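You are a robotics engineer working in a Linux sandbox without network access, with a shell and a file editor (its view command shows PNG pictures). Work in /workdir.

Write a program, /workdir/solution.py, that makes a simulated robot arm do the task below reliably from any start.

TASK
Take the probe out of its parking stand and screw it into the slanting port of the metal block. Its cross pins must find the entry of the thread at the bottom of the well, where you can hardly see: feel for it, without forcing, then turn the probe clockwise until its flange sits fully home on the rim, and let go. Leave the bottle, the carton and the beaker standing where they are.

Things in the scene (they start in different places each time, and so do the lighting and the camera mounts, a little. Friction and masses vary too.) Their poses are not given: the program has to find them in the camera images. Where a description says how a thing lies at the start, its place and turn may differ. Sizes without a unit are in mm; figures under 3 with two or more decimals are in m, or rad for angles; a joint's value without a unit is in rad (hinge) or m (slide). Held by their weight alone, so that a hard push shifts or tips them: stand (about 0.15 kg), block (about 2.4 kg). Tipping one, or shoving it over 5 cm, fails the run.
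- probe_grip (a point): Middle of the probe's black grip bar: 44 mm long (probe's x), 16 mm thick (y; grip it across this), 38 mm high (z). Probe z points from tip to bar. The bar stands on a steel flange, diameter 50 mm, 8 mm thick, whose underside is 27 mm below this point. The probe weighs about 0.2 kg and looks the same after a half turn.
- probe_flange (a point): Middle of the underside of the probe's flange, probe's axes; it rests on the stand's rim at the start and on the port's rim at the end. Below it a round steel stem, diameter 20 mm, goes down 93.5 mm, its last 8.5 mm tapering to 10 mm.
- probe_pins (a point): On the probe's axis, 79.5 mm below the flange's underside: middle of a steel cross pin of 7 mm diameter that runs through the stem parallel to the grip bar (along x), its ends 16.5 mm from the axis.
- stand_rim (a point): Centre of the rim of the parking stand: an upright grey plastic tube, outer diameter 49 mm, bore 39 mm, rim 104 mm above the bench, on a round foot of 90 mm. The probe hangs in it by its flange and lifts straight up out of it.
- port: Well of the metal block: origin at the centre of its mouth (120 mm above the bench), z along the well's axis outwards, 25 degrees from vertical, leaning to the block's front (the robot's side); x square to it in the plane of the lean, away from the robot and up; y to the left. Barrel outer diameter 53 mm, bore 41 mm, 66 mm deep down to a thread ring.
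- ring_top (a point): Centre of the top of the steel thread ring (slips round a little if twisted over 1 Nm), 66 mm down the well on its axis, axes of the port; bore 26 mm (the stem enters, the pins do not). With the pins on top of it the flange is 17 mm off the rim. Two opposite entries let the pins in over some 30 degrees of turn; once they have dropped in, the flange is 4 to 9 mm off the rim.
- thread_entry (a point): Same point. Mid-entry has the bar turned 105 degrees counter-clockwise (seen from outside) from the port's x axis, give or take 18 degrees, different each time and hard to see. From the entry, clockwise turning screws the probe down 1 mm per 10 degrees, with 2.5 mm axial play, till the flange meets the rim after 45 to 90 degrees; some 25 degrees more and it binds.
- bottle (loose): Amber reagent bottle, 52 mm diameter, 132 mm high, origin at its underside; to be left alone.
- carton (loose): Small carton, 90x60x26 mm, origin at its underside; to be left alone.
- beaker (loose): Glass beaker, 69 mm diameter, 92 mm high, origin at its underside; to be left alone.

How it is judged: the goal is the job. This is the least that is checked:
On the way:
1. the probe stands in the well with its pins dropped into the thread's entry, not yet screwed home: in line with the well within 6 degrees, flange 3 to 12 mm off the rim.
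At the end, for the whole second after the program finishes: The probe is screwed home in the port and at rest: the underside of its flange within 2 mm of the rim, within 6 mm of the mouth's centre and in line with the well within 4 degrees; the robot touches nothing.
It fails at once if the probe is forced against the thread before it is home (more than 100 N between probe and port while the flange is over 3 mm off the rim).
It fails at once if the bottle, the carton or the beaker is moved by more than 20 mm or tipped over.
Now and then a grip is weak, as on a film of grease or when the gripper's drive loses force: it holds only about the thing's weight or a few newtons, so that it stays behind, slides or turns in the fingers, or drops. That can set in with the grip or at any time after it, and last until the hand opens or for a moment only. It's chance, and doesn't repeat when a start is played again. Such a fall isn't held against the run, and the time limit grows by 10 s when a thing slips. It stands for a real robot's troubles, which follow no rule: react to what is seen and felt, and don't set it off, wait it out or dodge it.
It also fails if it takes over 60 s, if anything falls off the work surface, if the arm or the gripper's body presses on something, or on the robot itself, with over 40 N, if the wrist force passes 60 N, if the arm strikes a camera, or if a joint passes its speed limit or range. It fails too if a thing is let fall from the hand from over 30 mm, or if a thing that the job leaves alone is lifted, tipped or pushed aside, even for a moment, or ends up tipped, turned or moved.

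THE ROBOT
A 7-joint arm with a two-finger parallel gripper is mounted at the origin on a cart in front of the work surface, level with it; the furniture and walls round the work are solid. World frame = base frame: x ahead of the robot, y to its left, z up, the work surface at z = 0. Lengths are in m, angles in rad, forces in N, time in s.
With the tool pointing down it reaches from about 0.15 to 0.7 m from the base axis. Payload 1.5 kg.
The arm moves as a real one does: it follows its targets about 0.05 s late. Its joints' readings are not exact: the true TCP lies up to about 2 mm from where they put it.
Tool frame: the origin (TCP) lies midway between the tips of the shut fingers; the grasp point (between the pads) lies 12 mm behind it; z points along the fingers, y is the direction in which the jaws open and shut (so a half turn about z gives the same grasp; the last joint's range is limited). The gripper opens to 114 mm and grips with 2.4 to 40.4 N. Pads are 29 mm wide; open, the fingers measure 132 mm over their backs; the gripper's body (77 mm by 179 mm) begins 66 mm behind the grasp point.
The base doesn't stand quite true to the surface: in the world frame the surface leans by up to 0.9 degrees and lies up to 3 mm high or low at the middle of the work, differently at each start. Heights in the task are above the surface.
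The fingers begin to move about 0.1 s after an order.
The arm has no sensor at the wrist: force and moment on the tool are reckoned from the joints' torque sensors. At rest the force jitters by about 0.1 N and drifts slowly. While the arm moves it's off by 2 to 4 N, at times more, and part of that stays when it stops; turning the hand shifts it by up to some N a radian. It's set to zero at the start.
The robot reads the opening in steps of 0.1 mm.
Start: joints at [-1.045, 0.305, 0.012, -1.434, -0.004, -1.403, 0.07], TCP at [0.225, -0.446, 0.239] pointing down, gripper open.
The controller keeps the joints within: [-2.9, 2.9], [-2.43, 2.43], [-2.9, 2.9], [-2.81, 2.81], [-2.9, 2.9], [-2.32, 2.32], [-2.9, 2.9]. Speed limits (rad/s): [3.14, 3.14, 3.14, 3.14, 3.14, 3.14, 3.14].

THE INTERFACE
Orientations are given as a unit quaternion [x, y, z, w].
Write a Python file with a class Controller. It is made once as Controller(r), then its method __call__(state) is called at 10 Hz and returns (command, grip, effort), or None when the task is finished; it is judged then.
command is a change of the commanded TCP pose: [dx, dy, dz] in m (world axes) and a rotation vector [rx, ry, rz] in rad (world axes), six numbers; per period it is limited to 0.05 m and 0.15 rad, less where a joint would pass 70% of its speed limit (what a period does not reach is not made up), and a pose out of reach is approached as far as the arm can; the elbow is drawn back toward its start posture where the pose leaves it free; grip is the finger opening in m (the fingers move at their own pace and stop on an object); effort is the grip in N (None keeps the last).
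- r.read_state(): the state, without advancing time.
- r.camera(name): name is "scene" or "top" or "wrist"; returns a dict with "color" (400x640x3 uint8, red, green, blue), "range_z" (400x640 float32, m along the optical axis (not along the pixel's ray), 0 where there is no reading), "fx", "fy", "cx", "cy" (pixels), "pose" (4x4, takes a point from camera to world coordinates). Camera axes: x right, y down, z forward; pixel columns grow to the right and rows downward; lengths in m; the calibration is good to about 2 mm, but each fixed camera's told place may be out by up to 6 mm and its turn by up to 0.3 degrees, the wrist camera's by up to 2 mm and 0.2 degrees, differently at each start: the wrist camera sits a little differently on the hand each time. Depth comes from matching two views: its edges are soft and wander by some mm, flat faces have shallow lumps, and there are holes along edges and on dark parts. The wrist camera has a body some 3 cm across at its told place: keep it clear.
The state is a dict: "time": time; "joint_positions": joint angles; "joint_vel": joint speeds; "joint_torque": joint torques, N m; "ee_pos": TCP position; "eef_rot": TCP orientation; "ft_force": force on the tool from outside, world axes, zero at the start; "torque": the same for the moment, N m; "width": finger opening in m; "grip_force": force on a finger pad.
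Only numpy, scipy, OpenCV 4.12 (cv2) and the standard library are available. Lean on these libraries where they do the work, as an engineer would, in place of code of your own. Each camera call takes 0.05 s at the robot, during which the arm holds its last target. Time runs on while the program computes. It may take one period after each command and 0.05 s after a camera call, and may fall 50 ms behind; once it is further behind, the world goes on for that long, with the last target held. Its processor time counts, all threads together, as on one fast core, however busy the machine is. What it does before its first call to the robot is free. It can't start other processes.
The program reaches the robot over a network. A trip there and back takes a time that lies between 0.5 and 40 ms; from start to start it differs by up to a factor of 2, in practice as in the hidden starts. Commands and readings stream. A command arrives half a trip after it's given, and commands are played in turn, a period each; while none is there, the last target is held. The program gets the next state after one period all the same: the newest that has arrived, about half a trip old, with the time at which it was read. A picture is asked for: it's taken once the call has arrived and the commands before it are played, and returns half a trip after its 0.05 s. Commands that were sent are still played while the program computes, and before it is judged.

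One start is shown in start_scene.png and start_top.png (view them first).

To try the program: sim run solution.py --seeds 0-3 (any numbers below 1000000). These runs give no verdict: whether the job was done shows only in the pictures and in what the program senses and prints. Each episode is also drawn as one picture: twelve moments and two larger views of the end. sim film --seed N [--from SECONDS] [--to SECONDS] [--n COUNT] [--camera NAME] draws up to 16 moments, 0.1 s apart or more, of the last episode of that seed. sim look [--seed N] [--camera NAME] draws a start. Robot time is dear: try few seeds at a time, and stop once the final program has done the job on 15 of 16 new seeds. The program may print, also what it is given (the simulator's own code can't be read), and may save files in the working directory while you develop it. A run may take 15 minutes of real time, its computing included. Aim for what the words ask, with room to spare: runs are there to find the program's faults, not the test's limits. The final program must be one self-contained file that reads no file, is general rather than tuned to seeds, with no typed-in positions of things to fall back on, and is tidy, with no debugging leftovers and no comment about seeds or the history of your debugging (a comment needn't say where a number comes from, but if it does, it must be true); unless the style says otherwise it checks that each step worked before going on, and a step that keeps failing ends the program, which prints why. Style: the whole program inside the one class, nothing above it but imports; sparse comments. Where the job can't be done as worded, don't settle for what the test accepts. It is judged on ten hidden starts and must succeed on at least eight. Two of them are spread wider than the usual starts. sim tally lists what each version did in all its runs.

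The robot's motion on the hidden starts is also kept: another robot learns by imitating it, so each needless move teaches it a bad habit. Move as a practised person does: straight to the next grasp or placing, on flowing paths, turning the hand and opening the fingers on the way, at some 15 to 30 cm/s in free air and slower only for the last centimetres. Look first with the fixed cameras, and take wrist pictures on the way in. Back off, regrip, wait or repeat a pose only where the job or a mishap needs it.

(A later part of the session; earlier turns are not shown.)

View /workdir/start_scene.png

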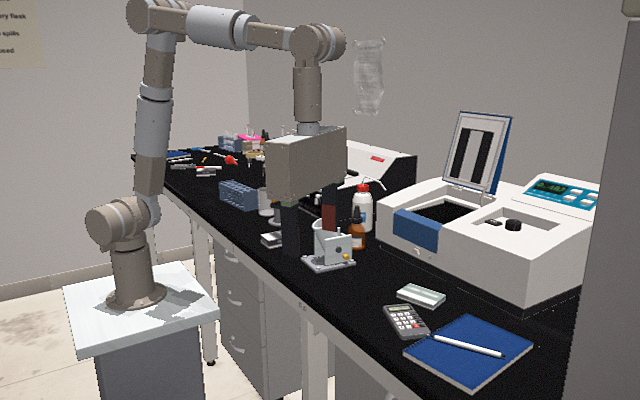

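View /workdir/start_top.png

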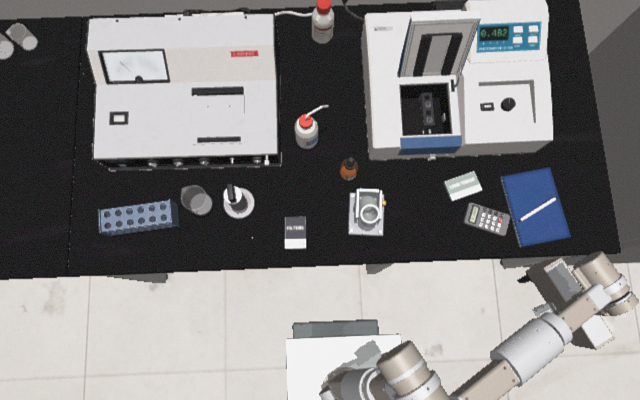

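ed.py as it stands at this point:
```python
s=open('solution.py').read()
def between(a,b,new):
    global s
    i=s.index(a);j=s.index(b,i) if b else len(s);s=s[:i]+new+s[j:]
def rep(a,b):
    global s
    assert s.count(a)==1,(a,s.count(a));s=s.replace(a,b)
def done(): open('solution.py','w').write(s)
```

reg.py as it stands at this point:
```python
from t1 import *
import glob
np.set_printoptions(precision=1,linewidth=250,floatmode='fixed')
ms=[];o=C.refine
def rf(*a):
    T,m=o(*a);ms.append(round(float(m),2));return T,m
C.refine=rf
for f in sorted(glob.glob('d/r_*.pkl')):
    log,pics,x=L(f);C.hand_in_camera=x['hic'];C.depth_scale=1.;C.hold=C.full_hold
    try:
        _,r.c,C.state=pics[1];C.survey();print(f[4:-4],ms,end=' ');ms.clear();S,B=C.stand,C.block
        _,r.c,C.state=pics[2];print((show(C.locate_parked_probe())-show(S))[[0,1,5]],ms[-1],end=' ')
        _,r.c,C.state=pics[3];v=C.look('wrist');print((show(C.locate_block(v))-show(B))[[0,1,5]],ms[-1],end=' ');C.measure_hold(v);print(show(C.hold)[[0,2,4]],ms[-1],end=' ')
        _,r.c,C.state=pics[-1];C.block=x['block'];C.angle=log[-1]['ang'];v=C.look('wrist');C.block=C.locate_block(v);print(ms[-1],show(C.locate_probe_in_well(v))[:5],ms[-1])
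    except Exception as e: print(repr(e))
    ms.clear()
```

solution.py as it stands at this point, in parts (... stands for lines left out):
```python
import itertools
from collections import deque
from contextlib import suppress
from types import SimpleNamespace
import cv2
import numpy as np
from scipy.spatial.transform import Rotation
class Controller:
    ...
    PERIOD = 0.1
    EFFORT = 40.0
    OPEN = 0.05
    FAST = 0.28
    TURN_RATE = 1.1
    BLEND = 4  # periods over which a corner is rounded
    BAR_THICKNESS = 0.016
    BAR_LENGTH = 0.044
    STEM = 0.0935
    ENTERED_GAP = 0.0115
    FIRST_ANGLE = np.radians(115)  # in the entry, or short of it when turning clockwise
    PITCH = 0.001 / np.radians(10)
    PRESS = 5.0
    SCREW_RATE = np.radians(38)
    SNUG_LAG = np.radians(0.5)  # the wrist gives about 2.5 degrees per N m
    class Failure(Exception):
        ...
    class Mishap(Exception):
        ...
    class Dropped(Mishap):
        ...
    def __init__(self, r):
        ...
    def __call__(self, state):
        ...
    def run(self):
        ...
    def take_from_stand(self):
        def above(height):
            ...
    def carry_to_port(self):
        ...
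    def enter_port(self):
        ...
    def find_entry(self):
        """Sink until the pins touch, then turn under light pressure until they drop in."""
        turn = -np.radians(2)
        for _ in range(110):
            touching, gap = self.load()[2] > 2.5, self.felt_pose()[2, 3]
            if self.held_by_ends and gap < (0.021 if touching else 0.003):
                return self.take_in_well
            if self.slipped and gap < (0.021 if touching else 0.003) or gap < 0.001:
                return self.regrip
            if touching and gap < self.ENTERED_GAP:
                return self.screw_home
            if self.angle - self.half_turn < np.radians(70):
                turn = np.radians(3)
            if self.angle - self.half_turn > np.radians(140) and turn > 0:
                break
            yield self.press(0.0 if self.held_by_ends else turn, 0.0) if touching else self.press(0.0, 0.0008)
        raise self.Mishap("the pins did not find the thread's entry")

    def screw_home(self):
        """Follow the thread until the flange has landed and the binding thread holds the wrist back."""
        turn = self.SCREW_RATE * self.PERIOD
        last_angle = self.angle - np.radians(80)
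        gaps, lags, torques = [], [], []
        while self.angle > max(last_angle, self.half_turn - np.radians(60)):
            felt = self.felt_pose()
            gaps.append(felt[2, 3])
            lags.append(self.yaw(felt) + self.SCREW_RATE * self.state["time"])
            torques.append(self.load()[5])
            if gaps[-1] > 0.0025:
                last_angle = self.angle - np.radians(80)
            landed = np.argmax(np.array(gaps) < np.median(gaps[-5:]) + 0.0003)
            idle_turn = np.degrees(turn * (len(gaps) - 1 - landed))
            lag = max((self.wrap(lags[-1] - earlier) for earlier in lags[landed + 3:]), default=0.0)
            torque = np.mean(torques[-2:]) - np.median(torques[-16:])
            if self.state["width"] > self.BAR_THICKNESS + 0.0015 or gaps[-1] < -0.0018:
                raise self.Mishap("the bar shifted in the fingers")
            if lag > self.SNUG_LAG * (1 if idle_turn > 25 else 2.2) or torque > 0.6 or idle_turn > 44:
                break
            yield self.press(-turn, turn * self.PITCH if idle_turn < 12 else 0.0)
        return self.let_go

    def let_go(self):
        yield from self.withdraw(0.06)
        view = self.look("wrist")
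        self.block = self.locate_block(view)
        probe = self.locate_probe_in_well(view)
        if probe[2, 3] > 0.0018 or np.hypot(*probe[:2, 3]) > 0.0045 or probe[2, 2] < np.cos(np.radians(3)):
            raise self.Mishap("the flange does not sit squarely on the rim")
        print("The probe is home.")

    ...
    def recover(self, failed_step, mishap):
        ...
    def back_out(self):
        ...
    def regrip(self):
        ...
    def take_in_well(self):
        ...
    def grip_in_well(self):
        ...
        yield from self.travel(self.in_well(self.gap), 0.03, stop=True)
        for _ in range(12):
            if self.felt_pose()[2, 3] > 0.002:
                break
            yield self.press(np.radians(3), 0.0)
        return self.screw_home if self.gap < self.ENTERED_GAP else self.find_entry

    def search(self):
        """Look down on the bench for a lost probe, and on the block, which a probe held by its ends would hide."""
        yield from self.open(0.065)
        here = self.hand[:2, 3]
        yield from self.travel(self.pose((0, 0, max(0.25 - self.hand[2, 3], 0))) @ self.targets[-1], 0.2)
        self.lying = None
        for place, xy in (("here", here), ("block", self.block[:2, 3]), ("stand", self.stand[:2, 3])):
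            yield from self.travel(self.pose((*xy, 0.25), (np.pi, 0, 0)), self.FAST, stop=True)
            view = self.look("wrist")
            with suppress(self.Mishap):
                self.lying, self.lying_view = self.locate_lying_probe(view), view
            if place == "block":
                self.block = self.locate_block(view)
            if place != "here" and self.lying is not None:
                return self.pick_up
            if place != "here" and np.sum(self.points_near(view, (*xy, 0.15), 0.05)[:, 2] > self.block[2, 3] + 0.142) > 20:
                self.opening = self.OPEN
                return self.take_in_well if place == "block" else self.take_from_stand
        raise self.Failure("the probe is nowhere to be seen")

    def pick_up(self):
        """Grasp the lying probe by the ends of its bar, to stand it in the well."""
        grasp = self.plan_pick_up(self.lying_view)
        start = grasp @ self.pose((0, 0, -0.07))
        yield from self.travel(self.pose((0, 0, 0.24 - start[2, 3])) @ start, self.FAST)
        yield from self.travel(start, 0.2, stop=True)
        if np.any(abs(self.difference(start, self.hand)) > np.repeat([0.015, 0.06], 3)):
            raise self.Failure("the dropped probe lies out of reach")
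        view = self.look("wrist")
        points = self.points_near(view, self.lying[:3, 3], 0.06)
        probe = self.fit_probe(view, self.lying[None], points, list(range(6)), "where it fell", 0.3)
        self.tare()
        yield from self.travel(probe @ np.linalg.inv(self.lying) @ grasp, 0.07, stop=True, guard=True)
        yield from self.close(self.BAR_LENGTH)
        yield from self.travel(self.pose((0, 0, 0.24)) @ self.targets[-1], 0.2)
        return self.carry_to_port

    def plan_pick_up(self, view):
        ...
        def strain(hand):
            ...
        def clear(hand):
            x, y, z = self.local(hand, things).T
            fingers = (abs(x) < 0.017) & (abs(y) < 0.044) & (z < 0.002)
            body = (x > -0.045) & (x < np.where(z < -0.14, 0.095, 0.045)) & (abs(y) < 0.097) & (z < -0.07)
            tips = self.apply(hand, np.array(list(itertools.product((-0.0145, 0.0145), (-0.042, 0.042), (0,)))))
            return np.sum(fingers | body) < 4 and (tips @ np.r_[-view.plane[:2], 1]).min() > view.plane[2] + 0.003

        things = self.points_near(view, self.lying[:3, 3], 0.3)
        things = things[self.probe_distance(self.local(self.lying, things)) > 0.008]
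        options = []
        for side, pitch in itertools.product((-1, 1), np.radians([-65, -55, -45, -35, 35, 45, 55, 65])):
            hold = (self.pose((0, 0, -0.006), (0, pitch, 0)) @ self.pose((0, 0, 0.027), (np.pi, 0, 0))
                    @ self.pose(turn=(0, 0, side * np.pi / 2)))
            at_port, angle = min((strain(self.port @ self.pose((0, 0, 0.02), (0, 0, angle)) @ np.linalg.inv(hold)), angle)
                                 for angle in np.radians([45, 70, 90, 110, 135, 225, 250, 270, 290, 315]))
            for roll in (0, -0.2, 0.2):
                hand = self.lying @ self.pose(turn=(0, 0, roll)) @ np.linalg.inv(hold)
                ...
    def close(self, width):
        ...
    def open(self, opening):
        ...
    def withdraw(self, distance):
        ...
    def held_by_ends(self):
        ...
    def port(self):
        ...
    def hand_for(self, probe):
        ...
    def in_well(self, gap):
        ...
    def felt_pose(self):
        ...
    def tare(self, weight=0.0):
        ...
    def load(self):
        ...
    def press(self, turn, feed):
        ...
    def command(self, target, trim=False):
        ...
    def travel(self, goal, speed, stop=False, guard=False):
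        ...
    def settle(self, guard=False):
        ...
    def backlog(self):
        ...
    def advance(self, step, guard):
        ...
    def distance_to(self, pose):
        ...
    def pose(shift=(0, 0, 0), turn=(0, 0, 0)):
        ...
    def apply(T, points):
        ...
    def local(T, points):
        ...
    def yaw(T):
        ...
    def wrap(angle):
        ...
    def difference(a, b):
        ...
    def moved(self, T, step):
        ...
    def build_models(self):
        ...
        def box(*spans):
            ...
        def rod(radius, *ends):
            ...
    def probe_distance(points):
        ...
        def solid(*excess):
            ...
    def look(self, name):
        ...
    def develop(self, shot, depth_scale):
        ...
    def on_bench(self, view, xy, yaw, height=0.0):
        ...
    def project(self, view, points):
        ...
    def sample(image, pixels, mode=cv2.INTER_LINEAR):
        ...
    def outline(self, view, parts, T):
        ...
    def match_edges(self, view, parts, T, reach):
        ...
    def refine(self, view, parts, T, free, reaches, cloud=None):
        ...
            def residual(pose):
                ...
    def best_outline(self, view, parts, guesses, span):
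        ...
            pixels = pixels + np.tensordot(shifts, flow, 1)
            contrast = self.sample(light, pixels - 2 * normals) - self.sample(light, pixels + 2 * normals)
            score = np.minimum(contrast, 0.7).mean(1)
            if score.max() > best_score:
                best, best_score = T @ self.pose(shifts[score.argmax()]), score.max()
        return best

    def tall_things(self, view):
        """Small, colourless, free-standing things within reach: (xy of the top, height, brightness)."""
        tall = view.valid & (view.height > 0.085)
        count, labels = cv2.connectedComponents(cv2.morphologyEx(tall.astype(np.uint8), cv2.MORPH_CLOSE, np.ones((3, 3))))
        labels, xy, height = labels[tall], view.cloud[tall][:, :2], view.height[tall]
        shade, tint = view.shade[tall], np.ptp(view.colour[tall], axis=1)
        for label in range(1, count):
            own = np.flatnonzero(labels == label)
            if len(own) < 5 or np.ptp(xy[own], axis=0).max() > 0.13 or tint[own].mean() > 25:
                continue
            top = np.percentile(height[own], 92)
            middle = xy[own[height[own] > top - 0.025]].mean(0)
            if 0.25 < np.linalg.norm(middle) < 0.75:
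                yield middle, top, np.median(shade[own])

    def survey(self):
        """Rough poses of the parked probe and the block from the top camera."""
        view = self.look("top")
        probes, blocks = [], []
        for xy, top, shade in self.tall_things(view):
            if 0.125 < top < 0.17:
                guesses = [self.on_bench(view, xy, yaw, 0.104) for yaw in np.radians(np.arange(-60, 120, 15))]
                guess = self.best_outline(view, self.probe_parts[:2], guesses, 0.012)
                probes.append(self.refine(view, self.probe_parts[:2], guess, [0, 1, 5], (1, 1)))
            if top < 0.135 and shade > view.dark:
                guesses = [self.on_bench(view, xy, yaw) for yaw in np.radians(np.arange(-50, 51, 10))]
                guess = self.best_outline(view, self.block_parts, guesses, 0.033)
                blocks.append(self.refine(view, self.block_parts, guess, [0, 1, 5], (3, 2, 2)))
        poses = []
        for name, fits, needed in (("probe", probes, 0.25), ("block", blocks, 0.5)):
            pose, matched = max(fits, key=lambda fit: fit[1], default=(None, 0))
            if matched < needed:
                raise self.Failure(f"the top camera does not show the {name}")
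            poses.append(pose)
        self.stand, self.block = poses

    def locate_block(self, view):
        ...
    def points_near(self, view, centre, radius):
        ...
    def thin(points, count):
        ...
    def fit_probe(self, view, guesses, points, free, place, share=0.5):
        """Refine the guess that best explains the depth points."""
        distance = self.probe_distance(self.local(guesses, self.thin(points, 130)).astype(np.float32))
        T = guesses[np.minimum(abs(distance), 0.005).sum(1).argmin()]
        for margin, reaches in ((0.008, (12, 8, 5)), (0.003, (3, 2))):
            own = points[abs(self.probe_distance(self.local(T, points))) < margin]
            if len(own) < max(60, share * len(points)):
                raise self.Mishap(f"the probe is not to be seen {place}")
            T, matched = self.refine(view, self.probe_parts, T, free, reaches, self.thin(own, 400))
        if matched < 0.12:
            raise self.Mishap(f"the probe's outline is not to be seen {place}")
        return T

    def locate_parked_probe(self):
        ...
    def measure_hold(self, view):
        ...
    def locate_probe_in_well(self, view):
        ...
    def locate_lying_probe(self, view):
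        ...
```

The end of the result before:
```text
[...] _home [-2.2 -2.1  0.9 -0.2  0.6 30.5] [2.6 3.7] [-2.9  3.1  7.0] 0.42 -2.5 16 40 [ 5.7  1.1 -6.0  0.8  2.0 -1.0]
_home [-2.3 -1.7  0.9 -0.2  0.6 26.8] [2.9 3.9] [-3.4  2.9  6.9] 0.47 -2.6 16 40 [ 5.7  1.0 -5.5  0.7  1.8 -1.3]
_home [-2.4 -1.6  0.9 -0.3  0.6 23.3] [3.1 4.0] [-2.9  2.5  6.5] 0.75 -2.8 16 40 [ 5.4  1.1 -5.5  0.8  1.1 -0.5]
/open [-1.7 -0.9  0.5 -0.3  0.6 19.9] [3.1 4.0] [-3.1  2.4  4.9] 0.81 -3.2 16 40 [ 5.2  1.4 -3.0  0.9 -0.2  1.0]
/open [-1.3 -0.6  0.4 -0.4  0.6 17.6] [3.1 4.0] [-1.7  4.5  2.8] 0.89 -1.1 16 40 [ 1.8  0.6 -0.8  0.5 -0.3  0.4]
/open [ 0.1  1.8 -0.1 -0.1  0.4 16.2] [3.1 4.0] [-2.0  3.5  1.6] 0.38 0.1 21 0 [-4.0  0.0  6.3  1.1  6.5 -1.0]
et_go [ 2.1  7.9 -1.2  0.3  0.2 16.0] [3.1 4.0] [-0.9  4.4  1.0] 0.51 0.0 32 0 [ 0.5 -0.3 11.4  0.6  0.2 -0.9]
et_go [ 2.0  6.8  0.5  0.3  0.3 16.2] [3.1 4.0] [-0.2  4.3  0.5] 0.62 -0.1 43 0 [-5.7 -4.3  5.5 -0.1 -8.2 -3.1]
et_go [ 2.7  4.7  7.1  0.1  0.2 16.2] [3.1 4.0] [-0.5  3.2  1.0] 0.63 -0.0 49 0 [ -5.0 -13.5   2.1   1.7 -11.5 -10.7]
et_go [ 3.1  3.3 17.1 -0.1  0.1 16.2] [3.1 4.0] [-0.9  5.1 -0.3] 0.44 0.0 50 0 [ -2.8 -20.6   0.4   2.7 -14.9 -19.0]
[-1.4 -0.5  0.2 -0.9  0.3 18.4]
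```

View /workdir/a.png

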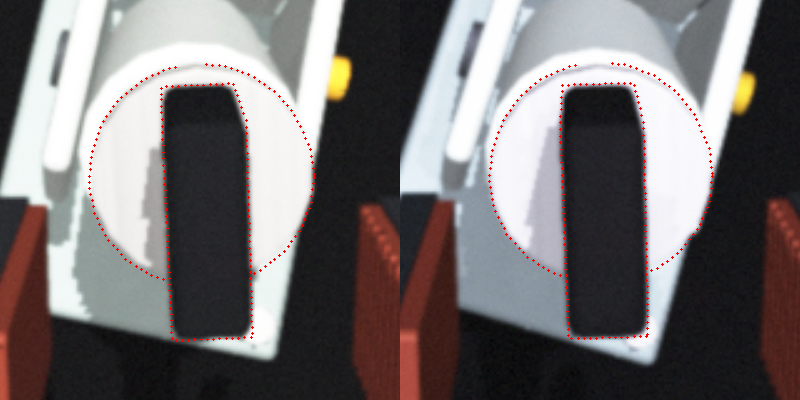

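```bash
cd /workdir; cat > e8.py <<'E'
from ed import *
rep("idle_turn < 12","idle_turn < 9")
rep("> 0.0045 or","> 0.005 or")
rep("def tall_things(self, view):","def tall_things(self, view, level):")
rep('"""Small, colourless, free-standing things within reach: (xy of the top, height, brightness)."""','"""Small, colourless things within reach that rise above a level: (xy of the top, height, brightness)."""')
rep("view.height > 0.085","view.height > level")
rep("""        count, labels = cv2.connectedComponents(cv2.morphologyEx(tall.astype(np.uint8), cv2.MORPH_CLOSE, np.ones((3, 3))))
""","""        filled = cv2.morphologyEx(tall.astype(np.uint8), cv2.MORPH_CLOSE, np.ones((3, 3)))
        count, labels = cv2.connectedComponents(filled)
""")
rep("""        probes, blocks = [], []
        for xy, top, shade in self.tall_things(view):
""","""        probes, blocks, tried = [], [], []
        for xy, top, shade in (thing for level in (0.085, 0.1, 0.125) for thing in self.tall_things(view, level)):
            if any(np.linalg.norm(xy - other) < 0.008 for other in tried):
                continue
            tried.append(xy)
""")
between("    def search","    def pick_up",'''    def search(self):
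        """Look down for a lost probe, and at the block, which is out of view with the bar held by its ends."""
        def look_down(xy):
            yield from self.travel(self.pose((*xy, 0.25), (np.pi, 0, 0)), self.FAST, stop=True)
            view = self.look("wrist")
            with suppress(self.Mishap):
                self.lying, self.lying_view = self.locate_lying_probe(view), view
            return view

        def holds_probe(view, thing):
            top = self.on_bench(view, thing[:2, 3], 0, 0.142)[:3, 3]
            return np.sum(self.points_near(view, top, 0.05)[:, 2] > top[2]) > 20

        self.lying = None
        yield from self.open(0.065)
        yield from self.travel(self.pose((0, 0, max(0.25 - self.hand[2, 3], 0))) @ self.targets[-1], 0.2)
        yield from look_down(self.hand[:2, 3])
        view = yield from look_down(self.block[:2, 3])
        self.block = self.locate_block(view)
        if holds_probe(view, self.block):
            return self.take_in_well
        if self.lying is None:
            view = yield from look_down(self.stand[:2, 3])
            if holds_probe(view, self.stand):
                return self.take_from_stand
        if self.lying is None:
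            raise self.Failure("the probe is nowhere to be seen")
        return self.pick_up

''')
rep("""            if self.held_by_ends and gap < (0.021 if touching else 0.003):
                return self.take_in_well
            if self.slipped and gap < (0.021 if touching else 0.003) or gap < 0.001:
""","""            standing = gap < (0.021 if touching else 0.003)
            if standing and self.held_by_ends:
                return self.take_in_well
            if standing and (self.slipped or gap < 0.001):
""")
rep("""            yield self.press(0.0 if self.held_by_ends else turn, 0.0) if touching else self.press(0.0, 0.0008)
""","""            yield self.press(turn if touching and not self.held_by_ends else 0.0, 0.0 if touching else 0.0008)
""")
done()
E
python3 e8.py; python3 reg.py | cut -c1-110; sed -n 1,290p solution.py; awk 'length>120' solution.py
```

```text
0.20689 [0.97, 0.78, 0.97] [-0.7 -7.6  1.3] 0.55 [ 2.0 -6.6 -0.4] 1.0 [ 2.9 10.2  0.5] 0.45 0.94 [-3.4  0.9  0
0.20739 [0.98, 0.78, 0.98] [-0.0 -1.7  0.7] 0.79 [ 0.8 -0.0 -0.3] 0.84 Mishap("the probe's outline is not to b
0.20958 [0.77, 0.96, 0.96, 0.07, 0.0] [ 5.3  1.3 -0.3] 0.75 [ 9.0  0.1 -0.0] 0.99 [2.3 9.7 0.6] 0.47 0.98 [1.4
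0.21650 [0.77, 0.96, 0.96] [-1.3 -0.4  2.7] 0.6 [-2.0  0.5 -0.5] 0.96 Mishap('the probe is not to be seen in t
0.21709 [0.94, 0.94, 0.74] [-0.4  2.0  2.6] 0.71 [-2.3  2.1  0.5] 0.98 [ 2.3 11.4  0.3] 0.34 0.9 [ 0.7  1.2  0
0.21739 [0.8, 0.97, 0.96] [-1.6  7.1  1.3] 0.7 [-1.6  4.9  0.1] 0.97 Mishap('the probe is not to be seen in th
0.22074 [0.97, 0.73, 0.16, 0.26] [-3.3  5.9  0.5] 0.54 [-2.4  3.8  0.2] 0.99 [ 2.9 10.6  0.5] 0.45 0.97 [ 1.1 
0.22264 [0.94, 0.65, 0.94] [-10.4  -3.0  -0.2] 0.68 [-6.5  0.2 -0.0] 0.99 [1.3 9.9 0.4] 0.47 0.94 [1.1 0.9 0.2
0.22287 [0.96, 0.77, 0.96] [-1.7  4.6 -1.9] 0.68 [-0.1  4.8  0.4] 0.96 [ 2.3 10.0  0.0] 0.56 0.98 [-1.3 -0.4  
0.22847 [0.97, 0.67, 0.97] [-9.4 -0.2 -2.9] 0.72 [-10.3  -1.0   0.4] 0.99 [ 0.8 10.7  0.3] 0.5 0.94 [ 0.7  2.6
0.23172 [0.77, 0.96, 0.96] [-4.4  1.5 -0.6] 0.65 [-2.9 -2.8  0.3] 0.92 [ 3.1 10.1  0.5] 0.45 0.99 [ 1.6  0.7  
0.23279 [0.94, 0.94, 0.64] [ 2.3 -3.2 -4.4] 0.71 [2.5 2.7 0.5] 1.0 [ 2.3 10.1 -0.2] 0.48 0.96 [-3.7 -2.2  0.3 
0.23956 [0.95, 0.73, 0.95] [-3.9  2.6 -3.2] 0.69 [-3.3  4.5 -0.1] 0.99 [ 1.3 10.5 -0.2] 0.53 0.94 [-2.1 -1.0  
0.24067 [0.95, 0.72, 0.93, 0.21, 0.22] [-9.1 -0.9  0.0] 0.76 [-5.6  0.6 -0.1] 0.99 [2.1 9.6 0.0] 0.49 0.98 [0.
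0.24372 [0.96, 0.76, 0.96, 0.96] [-3.4  0.1  0.4] 0.55 [-1.6 -2.4  0.1] 1.0 [ 1.5 10.7  0.4] 0.55 0.93 [0.2 0.
0.25255 [0.79, 0.93, 0.93] [-5.9 -1.4  1.7] 0.72 [-6.1 -0.6  0.2] 0.99 [ 2.3 16.2  0.2] 0.5 0.98 [ 1.8  1.2  0
0.25443 [0.94, 0.7, 0.94, 0.17, 0.29] [ 0.7 -0.8  0.1] 0.78 [4.7 2.5 0.3] 0.99 [ 1.5 11.1  0.3] 0.47 0.94 [-1.
0.25726 [0.67, 0.98, 0.98] [ 1.4 -3.2  2.3] 0.73 [ 0.3 -8.9  0.1] 0.99 [ 1.9 10.9  0.2] 0.55 0.99 [-0.0  0.1  
import itertools
from collections import deque
from contextlib import suppress
from types import SimpleNamespace

import cv2
import numpy as np
from scipy.spatial.transform import Rotation


class Controller:
    """Takes the probe from its stand and screws it into the block's port.

    Poses are 4x4 matrices. In the well the probe is placed by its gap (flange to rim),
    its angle (bar from the port's x axis) and a sideways shift that yields to contact.
    """

    PERIOD = 0.1
    EFFORT = 40.0
    OPEN = 0.05
    FAST = 0.28
    TURN_RATE = 1.1
    BLEND = 4  # periods over which a corner is rounded
    BAR_THICKNESS = 0.016
    BAR_LENGTH = 0.044
    STEM = 0.0935
    ENTERED_GAP = 0.0115
    FIRST_ANGLE = np.radians(115)  # in the entry, or short of it when turning clockwise
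    PITCH = 0.001 / np.radians(10)
    PRESS = 5.0
    SCREW_RATE = np.radians(38)
    SNUG_LAG = np.radians(0.5)  # the wrist gives about 2.5 degrees per N m

    class Failure(Exception):
        """The job cannot go on."""

    class Mishap(Exception):
        """A step went wrong and can be tried again."""

    class Dropped(Mishap):
        """The probe has left the fingers."""

    def __init__(self, r):
        self.r = r
        cv2.setNumThreads(1)
        self.build_models()
        self.full_hold = self.pose((0, 0, 0.012), (np.pi, 0, 0))
        self.hold = self.first_hold = self.full_hold  # the probe in the hand's frame
        self.opening = self.OPEN
        self.held_width = None
        self.slipped = False
        self.depth_scale = 1.0
        self.hands, self.wrenches = deque(maxlen=2), deque(maxlen=5)
        self.steps = np.zeros((self.BLEND, 6))
        self.job = self.run()

    def __call__(self, state):
        self.state = state
        self.hand = self.pose(state["ee_pos"], Rotation.from_quat(state["eef_rot"]).as_rotvec())
        self.hands.append(self.hand)
        self.wrenches.append(np.r_[state["ft_force"], state["torque"]])
        try:
            return next(self.job, None)
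        except self.Failure as failure:
            print("Stopped:", failure)
            return None

    # ---- the job: each step returns the next ----

    def run(self):
        self.targets = deque([self.hand] * 2, maxlen=2)
        self.hand_in_camera = np.linalg.inv(self.r.camera("wrist")["pose"]) @ self.hand
        self.survey()
        bearing = np.arctan2(self.block[1, 3], self.block[0, 3])
        self.half_turn = -np.pi if self.yaw(self.block) - bearing > np.radians(26) else 0.0  # spares the last joint
        self.angle, self.shift = self.FIRST_ANGLE + self.half_turn, np.zeros(2)
        step, mishaps = self.take_from_stand, 0
        while step:
            try:
                step = yield from step()
            except self.Mishap as mishap:
                mishaps += 1
                if mishaps > 5:
                    raise self.Failure(f"too many mishaps, the last being that {mishap}")
                print("Recovering:", mishap)
                step = self.recover(step, mishap)

    def take_from_stand(self):
        def above(height):
            return self.hand_for(self.stand @ self.pose((0, 0, height)))

        self.hold = self.full_hold
        yield from self.open(self.OPEN)
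        if self.distance_to(above(0.075)) > 0.08:
            yield from self.travel(above(0.135), self.FAST)
        yield from self.travel(above(0.075), 0.2)
        self.stand = self.locate_parked_probe()
        yield from self.travel(above(0.02), 0.15)
        yield from self.travel(above(0), 0.07, stop=True)
        yield from self.close(self.BAR_THICKNESS)
        yield from self.travel(above(0.16), 0.2)
        self.angle = self.FIRST_ANGLE + self.half_turn
        return self.carry_to_port

    def carry_to_port(self):
        yield from self.travel(self.in_well(self.STEM + 0.07), self.FAST)
        yield from self.travel(self.in_well(self.STEM + 0.05), 0.1)
        return self.enter_port

    def enter_port(self):
        self.shift = np.zeros(2)
        for _ in range(4):
            view = self.look("wrist")
            if not self.held_by_ends:
                self.block = self.locate_block(view)
            if not self.measure_hold(view):
                break
            self.slipped = True
            if not self.held_by_ends:  # with the bar level, gravity keeps a loose probe in line
                self.angle = np.pi / 2 + self.half_turn
            yield from self.travel(self.in_well(self.STEM + 0.03), 0.12, stop=True)
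        self.tare()
        yield from self.travel(self.in_well(self.STEM + 0.03), 0.1)
        yield from self.travel(self.in_well(self.STEM - 0.004), 0.07, guard=True)
        for _ in range(12):  # the pins go in only once the arm runs true
            pins = [self.apply(hand @ self.hold, np.array([0, 0, -0.08])) for hand in self.hands]
            if np.hypot(*self.local(self.port, np.array(pins))[:, :2].T).max() < 0.002:
                break
            yield from self.advance(np.zeros(6), guard=True)
        self.tare()
        yield from self.travel(self.in_well(0.074), 0.05, guard=True)
        if not self.held_by_ends:
            self.angle = self.FIRST_ANGLE + self.half_turn
        self.gap = 0.024
        yield from self.travel(self.in_well(0.036), 0.08, guard=True)
        yield from self.travel(self.in_well(self.gap), 0.04, guard=True)
        self.tare()
        yield from self.settle(guard=True)
        return self.find_entry

    def find_entry(self):
        """Sink until the pins touch, then turn under light pressure until they drop in."""
        turn = -np.radians(2)
        for _ in range(110):
            touching, gap = self.load()[2] > 2.5, self.felt_pose()[2, 3]
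            standing = gap < (0.021 if touching else 0.003)
            if standing and self.held_by_ends:
                return self.take_in_well
            if standing and (self.slipped or gap < 0.001):
                return self.regrip
            if touching and gap < self.ENTERED_GAP:
                return self.screw_home
            if self.angle - self.half_turn < np.radians(70):
                turn = np.radians(3)
            if self.angle - self.half_turn > np.radians(140) and turn > 0:
                break
            yield self.press(turn if touching and not self.held_by_ends else 0.0, 0.0 if touching else 0.0008)
        raise self.Mishap("the pins did not find the thread's entry")

    def screw_home(self):
        """Follow the thread until the flange has landed and the binding thread holds the wrist back."""
        turn = self.SCREW_RATE * self.PERIOD
        last_angle = self.angle - np.radians(80)
        gaps, lags, torques = [], [], []
        while self.angle > max(last_angle, self.half_turn - np.radians(60)):
            felt = self.felt_pose()
            gaps.append(felt[2, 3])
            lags.append(self.yaw(felt) + self.SCREW_RATE * self.state["time"])
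            torques.append(self.load()[5])
            if gaps[-1] > 0.0025:
                last_angle = self.angle - np.radians(80)
            landed = np.argmax(np.array(gaps) < np.median(gaps[-5:]) + 0.0003)
            idle_turn = np.degrees(turn * (len(gaps) - 1 - landed))
            lag = max((self.wrap(lags[-1] - earlier) for earlier in lags[landed + 3:]), default=0.0)
            torque = np.mean(torques[-2:]) - np.median(torques[-16:])
            if self.state["width"] > self.BAR_THICKNESS + 0.0015 or gaps[-1] < -0.0018:
                raise self.Mishap("the bar shifted in the fingers")
            if lag > self.SNUG_LAG * (1 if idle_turn > 25 else 2.2) or torque > 0.6 or idle_turn > 44:
                break
            yield self.press(-turn, turn * self.PITCH if idle_turn < 9 else 0.0)
        return self.let_go

    def let_go(self):
        yield from self.withdraw(0.06)
        view = self.look("wrist")
        self.block = self.locate_block(view)
        probe = self.locate_probe_in_well(view)
        if probe[2, 3] > 0.0018 or np.hypot(*probe[:2, 3]) > 0.005 or probe[2, 2] < np.cos(np.radians(3)):
            raise self.Mishap("the flange does not sit squarely on the rim")
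        print("The probe is home.")

    # ---- recovery ----

    def recover(self, failed_step, mishap):
        """Pick the step to go on with from where the probe is now."""
        probe = self.hand @ self.hold
        x, y, gap = self.felt_pose()[:3, 3]
        at_port = np.hypot(x, y) < 0.03
        if self.held_width:
            if not at_port:
                return self.carry_to_port
            return self.regrip if gap < 0.013 and not self.held_by_ends else self.back_out
        if at_port:
            self.steps[:] = 0
        if at_port and failed_step not in (self.take_in_well, self.search):
            return self.take_in_well
        if isinstance(mishap, self.Dropped) and np.linalg.norm((probe - self.stand)[:2, 3]) < 0.03:
            return self.take_from_stand
        return self.search

    def back_out(self):
        yield from self.travel(self.in_well(self.STEM + 0.03), 0.1, stop=True)
        return self.enter_port

    def regrip(self):
        """Take a fresh grip in the well, keeping the bar caged between the fingers."""
        self.measure_hold(self.look("wrist"))
        self.gap, self.hold = self.felt_pose()[2, 3], self.full_hold
        yield from self.open(0.032)
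        yield from self.travel(self.in_well(self.gap + 0.002), 0.08, stop=True)
        return (yield from self.grip_in_well())

    def take_in_well(self):
        """Grasp a probe that stands loose in the well, once it has stopped running down the thread."""
        clearance = self.local(self.port, self.hand[None, :3, 3])[0, 2]
        yield from self.withdraw(max(0.07 - clearance, 0.0))
        self.hold, self.opening, self.shift = self.full_hold, self.OPEN, np.zeros(2)
        if not np.radians(-40) < self.angle - self.half_turn < np.radians(80):
            self.angle = np.radians(80) + self.half_turn
        yield from self.travel(self.in_well(0.06), 0.2, stop=True)
        self.block = self.locate_block(self.look("wrist"))
        for attempt in range(5):
            probe = self.locate_probe_in_well(self.look("wrist"))
            spin = self.wrap(self.yaw(probe) - self.angle)
            self.angle += spin
            grasp = self.hand_for(self.port @ probe)
            if attempt and abs(spin) < np.radians(4):
                break
            yield from self.travel(grasp @ self.pose((0, 0, -0.042)), 0.15, stop=True)
        yield from self.travel(grasp, 0.07, stop=True)
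        return (yield from self.grip_in_well())

    def grip_in_well(self):
        """Close on the bar and set the probe straight; a seated one is first slackened."""
        self.tare(weight=2.0)
        yield from self.close(self.BAR_THICKNESS)
        self.measure_hold(self.look("wrist"))
        felt = self.felt_pose()
        self.gap, self.shift = felt[2, 3], np.zeros(2)
        if self.gap < 0.0015:
            self.angle += np.radians(10)
        yield from self.travel(self.in_well(self.gap), 0.03, stop=True)
        for _ in range(12):
            if self.felt_pose()[2, 3] > 0.002:
                break
            yield self.press(np.radians(3), 0.0)
        return self.screw_home if self.gap < self.ENTERED_GAP else self.find_entry

    def search(self):
        """Look down for a lost probe, and at the block, which is out of view with the bar held by its ends."""
        def look_down(xy):
            yield from self.travel(self.pose((*xy, 0.25), (np.pi, 0, 0)), self.FAST, stop=True)
            view = self.look("wrist")
            with suppress(self.Mishap):
                self.lying, self.lying_view = self.locate_lying_probe(view), view
            return view

        def holds_probe(view, thing):
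            top = self.on_bench(view, thing[:2, 3], 0, 0.142)[:3, 3]
            return np.sum(self.points_near(view, top, 0.05)[:, 2] > top[2]) > 20

        self.lying = None
        yield from self.open(0.065)
        yield from self.travel(self.pose((0, 0, max(0.25 - self.hand[2, 3], 0))) @ self.targets[-1], 0.2)
        yield from look_down(self.hand[:2, 3])
        view = yield from look_down(self.block[:2, 3])
        self.block = self.locate_block(view)
        if holds_probe(view, self.block):
            return self.take_in_well
        if self.lying is None:
            view = yield from look_down(self.stand[:2, 3])
            if holds_probe(view, self.stand):
                return self.take_from_stand
        if self.lying is None:
            raise self.Failure("the probe is nowhere to be seen")
        return self.pick_up

    def pick_up(self):
        """Grasp the lying probe by the ends of its bar, to stand it in the well."""
        grasp = self.plan_pick_up(self.lying_view)
            at_port, angle = min((strain(self.port @ self.pose((0, 0, 0.02), (0, 0, angle)) @ np.linalg.inv(hold)), angle)
        points = view.cloud[view.smooth & (view.height > 0.008) & (np.einsum("ijk,ijk->ij", offset, offset) < radius ** 2)]
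```

```bash
cd /workdir; cat > e9.py <<'E'
from ed import *
between("    def find_entry","    def screw_home",'''    def touch_down(self):
        """Sink until the pins touch, on top of the ring or already in its entry."""
        while self.load()[2] < 2.5 and self.gap > 0.0:
            yield self.press(0.0, self.SINK)
        if self.held_by_ends:
            return self.take_in_well
        if not self.slipped and 0.003 < self.felt_pose()[2, 3] < self.ENTERED_GAP:
            return self.screw_home
        hold = self.hold
        if self.measure_hold(self.look("wrist")) or self.slipped:
            if self.felt_pose()[2, 3] > 0.03:
                raise self.Mishap("the probe has shifted in the fingers and is caught")
            return self.regrip
        self.hold = hold
        return self.find_entry

    def find_entry(self):
        """Turn under light pressure until the pins drop in; clockwise first, then back."""
        turn = -np.radians(2)
        for _ in range(110):
            touching = self.load()[2] > 2.5
            if self.felt_pose()[2, 3] < (self.ENTERED_GAP if touching else 0.003):
                return self.screw_home
            if self.angle - self.half_turn < np.radians(70):
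                turn = np.radians(3)
            if self.angle - self.half_turn > np.radians(140) and turn > 0 or abs(self.load()[5]) > 0.9:
                break
            yield self.press(turn, 0.0) if touching else self.press(0.0, self.SINK)
        self.measure_hold(self.look("wrist"))
        raise self.Mishap("the pins did not find the thread's entry")

''')
rep("        yield from self.settle(guard=True)\n        return self.find_entry","        yield from self.settle(guard=True)\n        return self.touch_down")
rep("    SCREW_RATE =","    SINK = 0.0008\n    SCREW_RATE =")
rep("            return self.regrip if gap < 0.013 and not self.held_by_ends else self.back_out\n","""            if gap > 0.013:
                return self.back_out
            return self.take_in_well if self.held_by_ends else self.regrip
""")
rep('probes, 0.25)','probes, 0.35)')
rep('matched < 0.12','matched < 0.1')
rep("""            at_port, angle = min((strain(self.port @ self.pose((0, 0, 0.02), (0, 0, angle)) @ np.linalg.inv(hold)), angle)
""","""            hand_on_probe = np.linalg.inv(hold)
            at_port, angle = min((strain(self.port @ self.pose((0, 0, 0.02), (0, 0, angle)) @ hand_on_probe), angle)
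""")
rep("(0, 0, roll)) @ np.linalg.inv(hold)","(0, 0, roll)) @ hand_on_probe")
rep("""        points = view.cloud[view.smooth & (view.height > 0.008) & (np.einsum("ijk,ijk->ij", offset, offset) < radius ** 2)]
""","""        within = np.einsum("ijk,ijk->ij", offset, offset) < radius ** 2
        points = view.cloud[view.smooth & (view.height > 0.008) & within]
""")
done()
E
grep -c touch_down solution.py; python3 e9.py && ./inj 17 carry 17 1 0.0175 40 | tee o; grep -q Traceback o || ./inj 18 enter_port 14 1 0.0175 40
```

```text
0
seed 17: ran (18.92 s)
  peaks (forces smoothed over 0.04 s; joint_speed as a share of its limit): {'wrist_N': 7.59, 'joint_speed': 0.66}
  printed:
    tag 0.23279
      block [507.1, -196.8, -1.2, 0.9, -0.1, -3.8] m 0.99
      hold [3.0, -1.4, 24.6, 180.0, 1.1, 0.0] True m 0.37
      block [507.3, -196.6, -1.0, 0.9, -0.1, -3.9] m 1.00
      hold [2.9, -1.4, 24.5, 180.0, 0.3, 0.0] False m 0.43
      hold [3.1, -0.5, 24.5, 180.0, 0.9, 0.0] False m 0.37
      hold [3.1, -0.5, 24.4, 180.0, 1.1, 0.0] False m 0.36
      hold [2.5, -0.6, 14.3, 180.0, -0.3, 0.0] False m 0.49
      block [509.0, -197.1, -0.2, 0.9, 0.0, -5.4] m 0.93
      well [-1.5, -1.0, 0.3, -0.8, 0.1, 20.5] m 0.52
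    The probe is home.
    0.0 take_from_stand [214.7 115] | 3.9 close [21.2 115] | 4.4 take_from_stand [19.9 115] | 5.2 carry_to_port [124.5 115] | 7.7 enter_port [143.4 90] | 10.5 touch_down [24.7 115] | 12.2 open [19.0 115] | 12.7 regrip [18.1 115] | 13.2 close [9.4 115] | 13.5 grip_in_well [6.3 115] | 13.9 screw_home [6.2 111] | 16.5 open [0.5 16] | 16.8 withdraw [-0.5 16] | 17.5  [60.0 16]
    scale 0.9983 Mz 1.15 q7 2.56 stand [469.0, 188.8, 108.4, 0.5, 0.3, -29.3] cpu 0.071
1 run
seed 18: ran (15.24 s)
  peaks (forces smoothed over 0.04 s; joint_speed as a share of its limit): {'wrist_N': 9.92, 'joint_speed': 0.3}
  printed:
    tag 0.19370
      block [460.4, 113.3, 3.2, 0.2, -0.6, -12.0] m 0.98
      hold [-0.2, 0.0, 10.2, 180.0, 0.2, 0.0] False m 0.47
      hold [1.6, -0.5, 25.1, 180.0, -2.0, 0.0] True m 0.27
      hold [1.5, -0.5, 25.1, 180.0, -2.2, 0.0] False m 0.27
      hold [3.9, -0.1, 16.2, 180.0, -1.2, 0.0] True m 0.36
      block [459.4, 113.3, 2.7, 0.3, -0.5, -12.1] m 0.93
      well [0.9, 2.0, 0.3, 0.0, 0.4, 15.0] m 0.49
    The probe is home.
    0.0 take_from_stand [145.8 115] | 3.1 close [-69.3 115] | 3.6 take_from_stand [-70.6 115] | 4.4 carry_to_port [33.2 115] | 5.9 enter_port [160.4 115] | 8.2 touch_down [25.1 115] | 8.4 open [21.2 115] | 8.8 regrip [19.8 115] | 9.3 close [11.4 115] | 9.6 grip_in_well [6.4 115] | 10.2 screw_home [6.0 111] | 12.9 open [0.3 12] | 13.2 withdraw [-0.2 12] | 13.9  [57.1 12]
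    scale 1.0040 Mz 0.35 q7 1.10 stand [532.7, -186.6, 107.9, -0.2, -0.5, 38.5] cpu 0.084
1 run
```

```bash
cd /workdir; cat > e10.py <<'E'
from ed import *
between("        if probe[2, 3] > 0.0018","    # ---- recovery",'''        gap, offset, tilt = 1000 * probe[2, 3], 1000 * np.hypot(*probe[:2, 3]), np.degrees(np.hypot(*probe[:2, 2]))
        seating = f"{gap:.1f} mm off the rim, {offset:.1f} mm off centre, {tilt:.1f} degrees out of line"
        if gap > 1.8 or offset > 5 or tilt > 3:
            raise self.Mishap(f"the flange sits {seating}")
        print(f"The probe is home: {seating}.")

''')
done()
E
grep -q seating solution.py || python3 e10.py; python3 -c "import solution; solution.Controller(None)" && sim run solution.py --seeds 100-107 | grep -v drawn
```

```text
seed 100: ran (17.01 s)
  peaks (forces smoothed over 0.04 s; joint_speed as a share of its limit): {'wrist_N': 8.17, 'joint_speed': 0.61}
  printed:
    The probe is home: 0.1 mm off the rim, 1.6 mm off centre, 0.8 degrees out of line.
seed 101: ran (15.49 s)
  peaks (forces smoothed over 0.04 s; joint_speed as a share of its limit): {'wrist_N': 8.57, 'joint_speed': 0.28}
  printed:
    The probe is home: -0.0 mm off the rim, 1.5 mm off centre, 0.7 degrees out of line.
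seed 102: ran (16.72 s)
  peaks (forces smoothed over 0.04 s; joint_speed as a share of its limit): {'wrist_N': 7.58, 'joint_speed': 0.6}
  printed:
    The probe is home: 0.5 mm off the rim, 2.9 mm off centre, 0.3 degrees out of line.
seed 103: ran (15.62 s)
  peaks (forces smoothed over 0.04 s; joint_speed as a share of its limit): {'wrist_N': 8.43, 'joint_speed': 0.32}
  printed:
    The probe is home: 0.2 mm off the rim, 2.2 mm off centre, 0.4 degrees out of line.
seed 104: ran (16.02 s)
  peaks (forces smoothed over 0.04 s; joint_speed as a share of its limit): {'wrist_N': 9.73, 'joint_speed': 0.56}
  printed:
    The probe is home: 0.2 mm off the rim, 2.2 mm off centre, 0.3 degrees out of line.
seed 105: ran (18.87 s)
  peaks (forces smoothed over 0.04 s; joint_speed as a share of its limit): {'wrist_N': 6.83, 'joint_speed': 0.48}
  printed:
    Recovering: the bar shifted in the fingers
    The probe is home: 0.3 mm off the rim, 1.5 mm off centre, 0.2 degrees out of line.
seed 106: ran (15.67 s)
  peaks (forces smoothed over 0.04 s; joint_speed as a share of its limit): {'wrist_N': 7.19, 'joint_speed': 0.38}
  printed:
    The probe is home: 0.1 mm off the rim, 0.3 mm off centre, 0.4 degrees out of line.
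seed 107: ran (15.83 s)
  peaks (forces smoothed over 0.04 s; joint_speed as a share of its limit): {'wrist_N': 8.32, 'joint_speed': 0.31}
  printed:
    The probe is home: 0.4 mm off the rim, 0.5 mm off centre, 0.3 degrees out of line.
8 run
```

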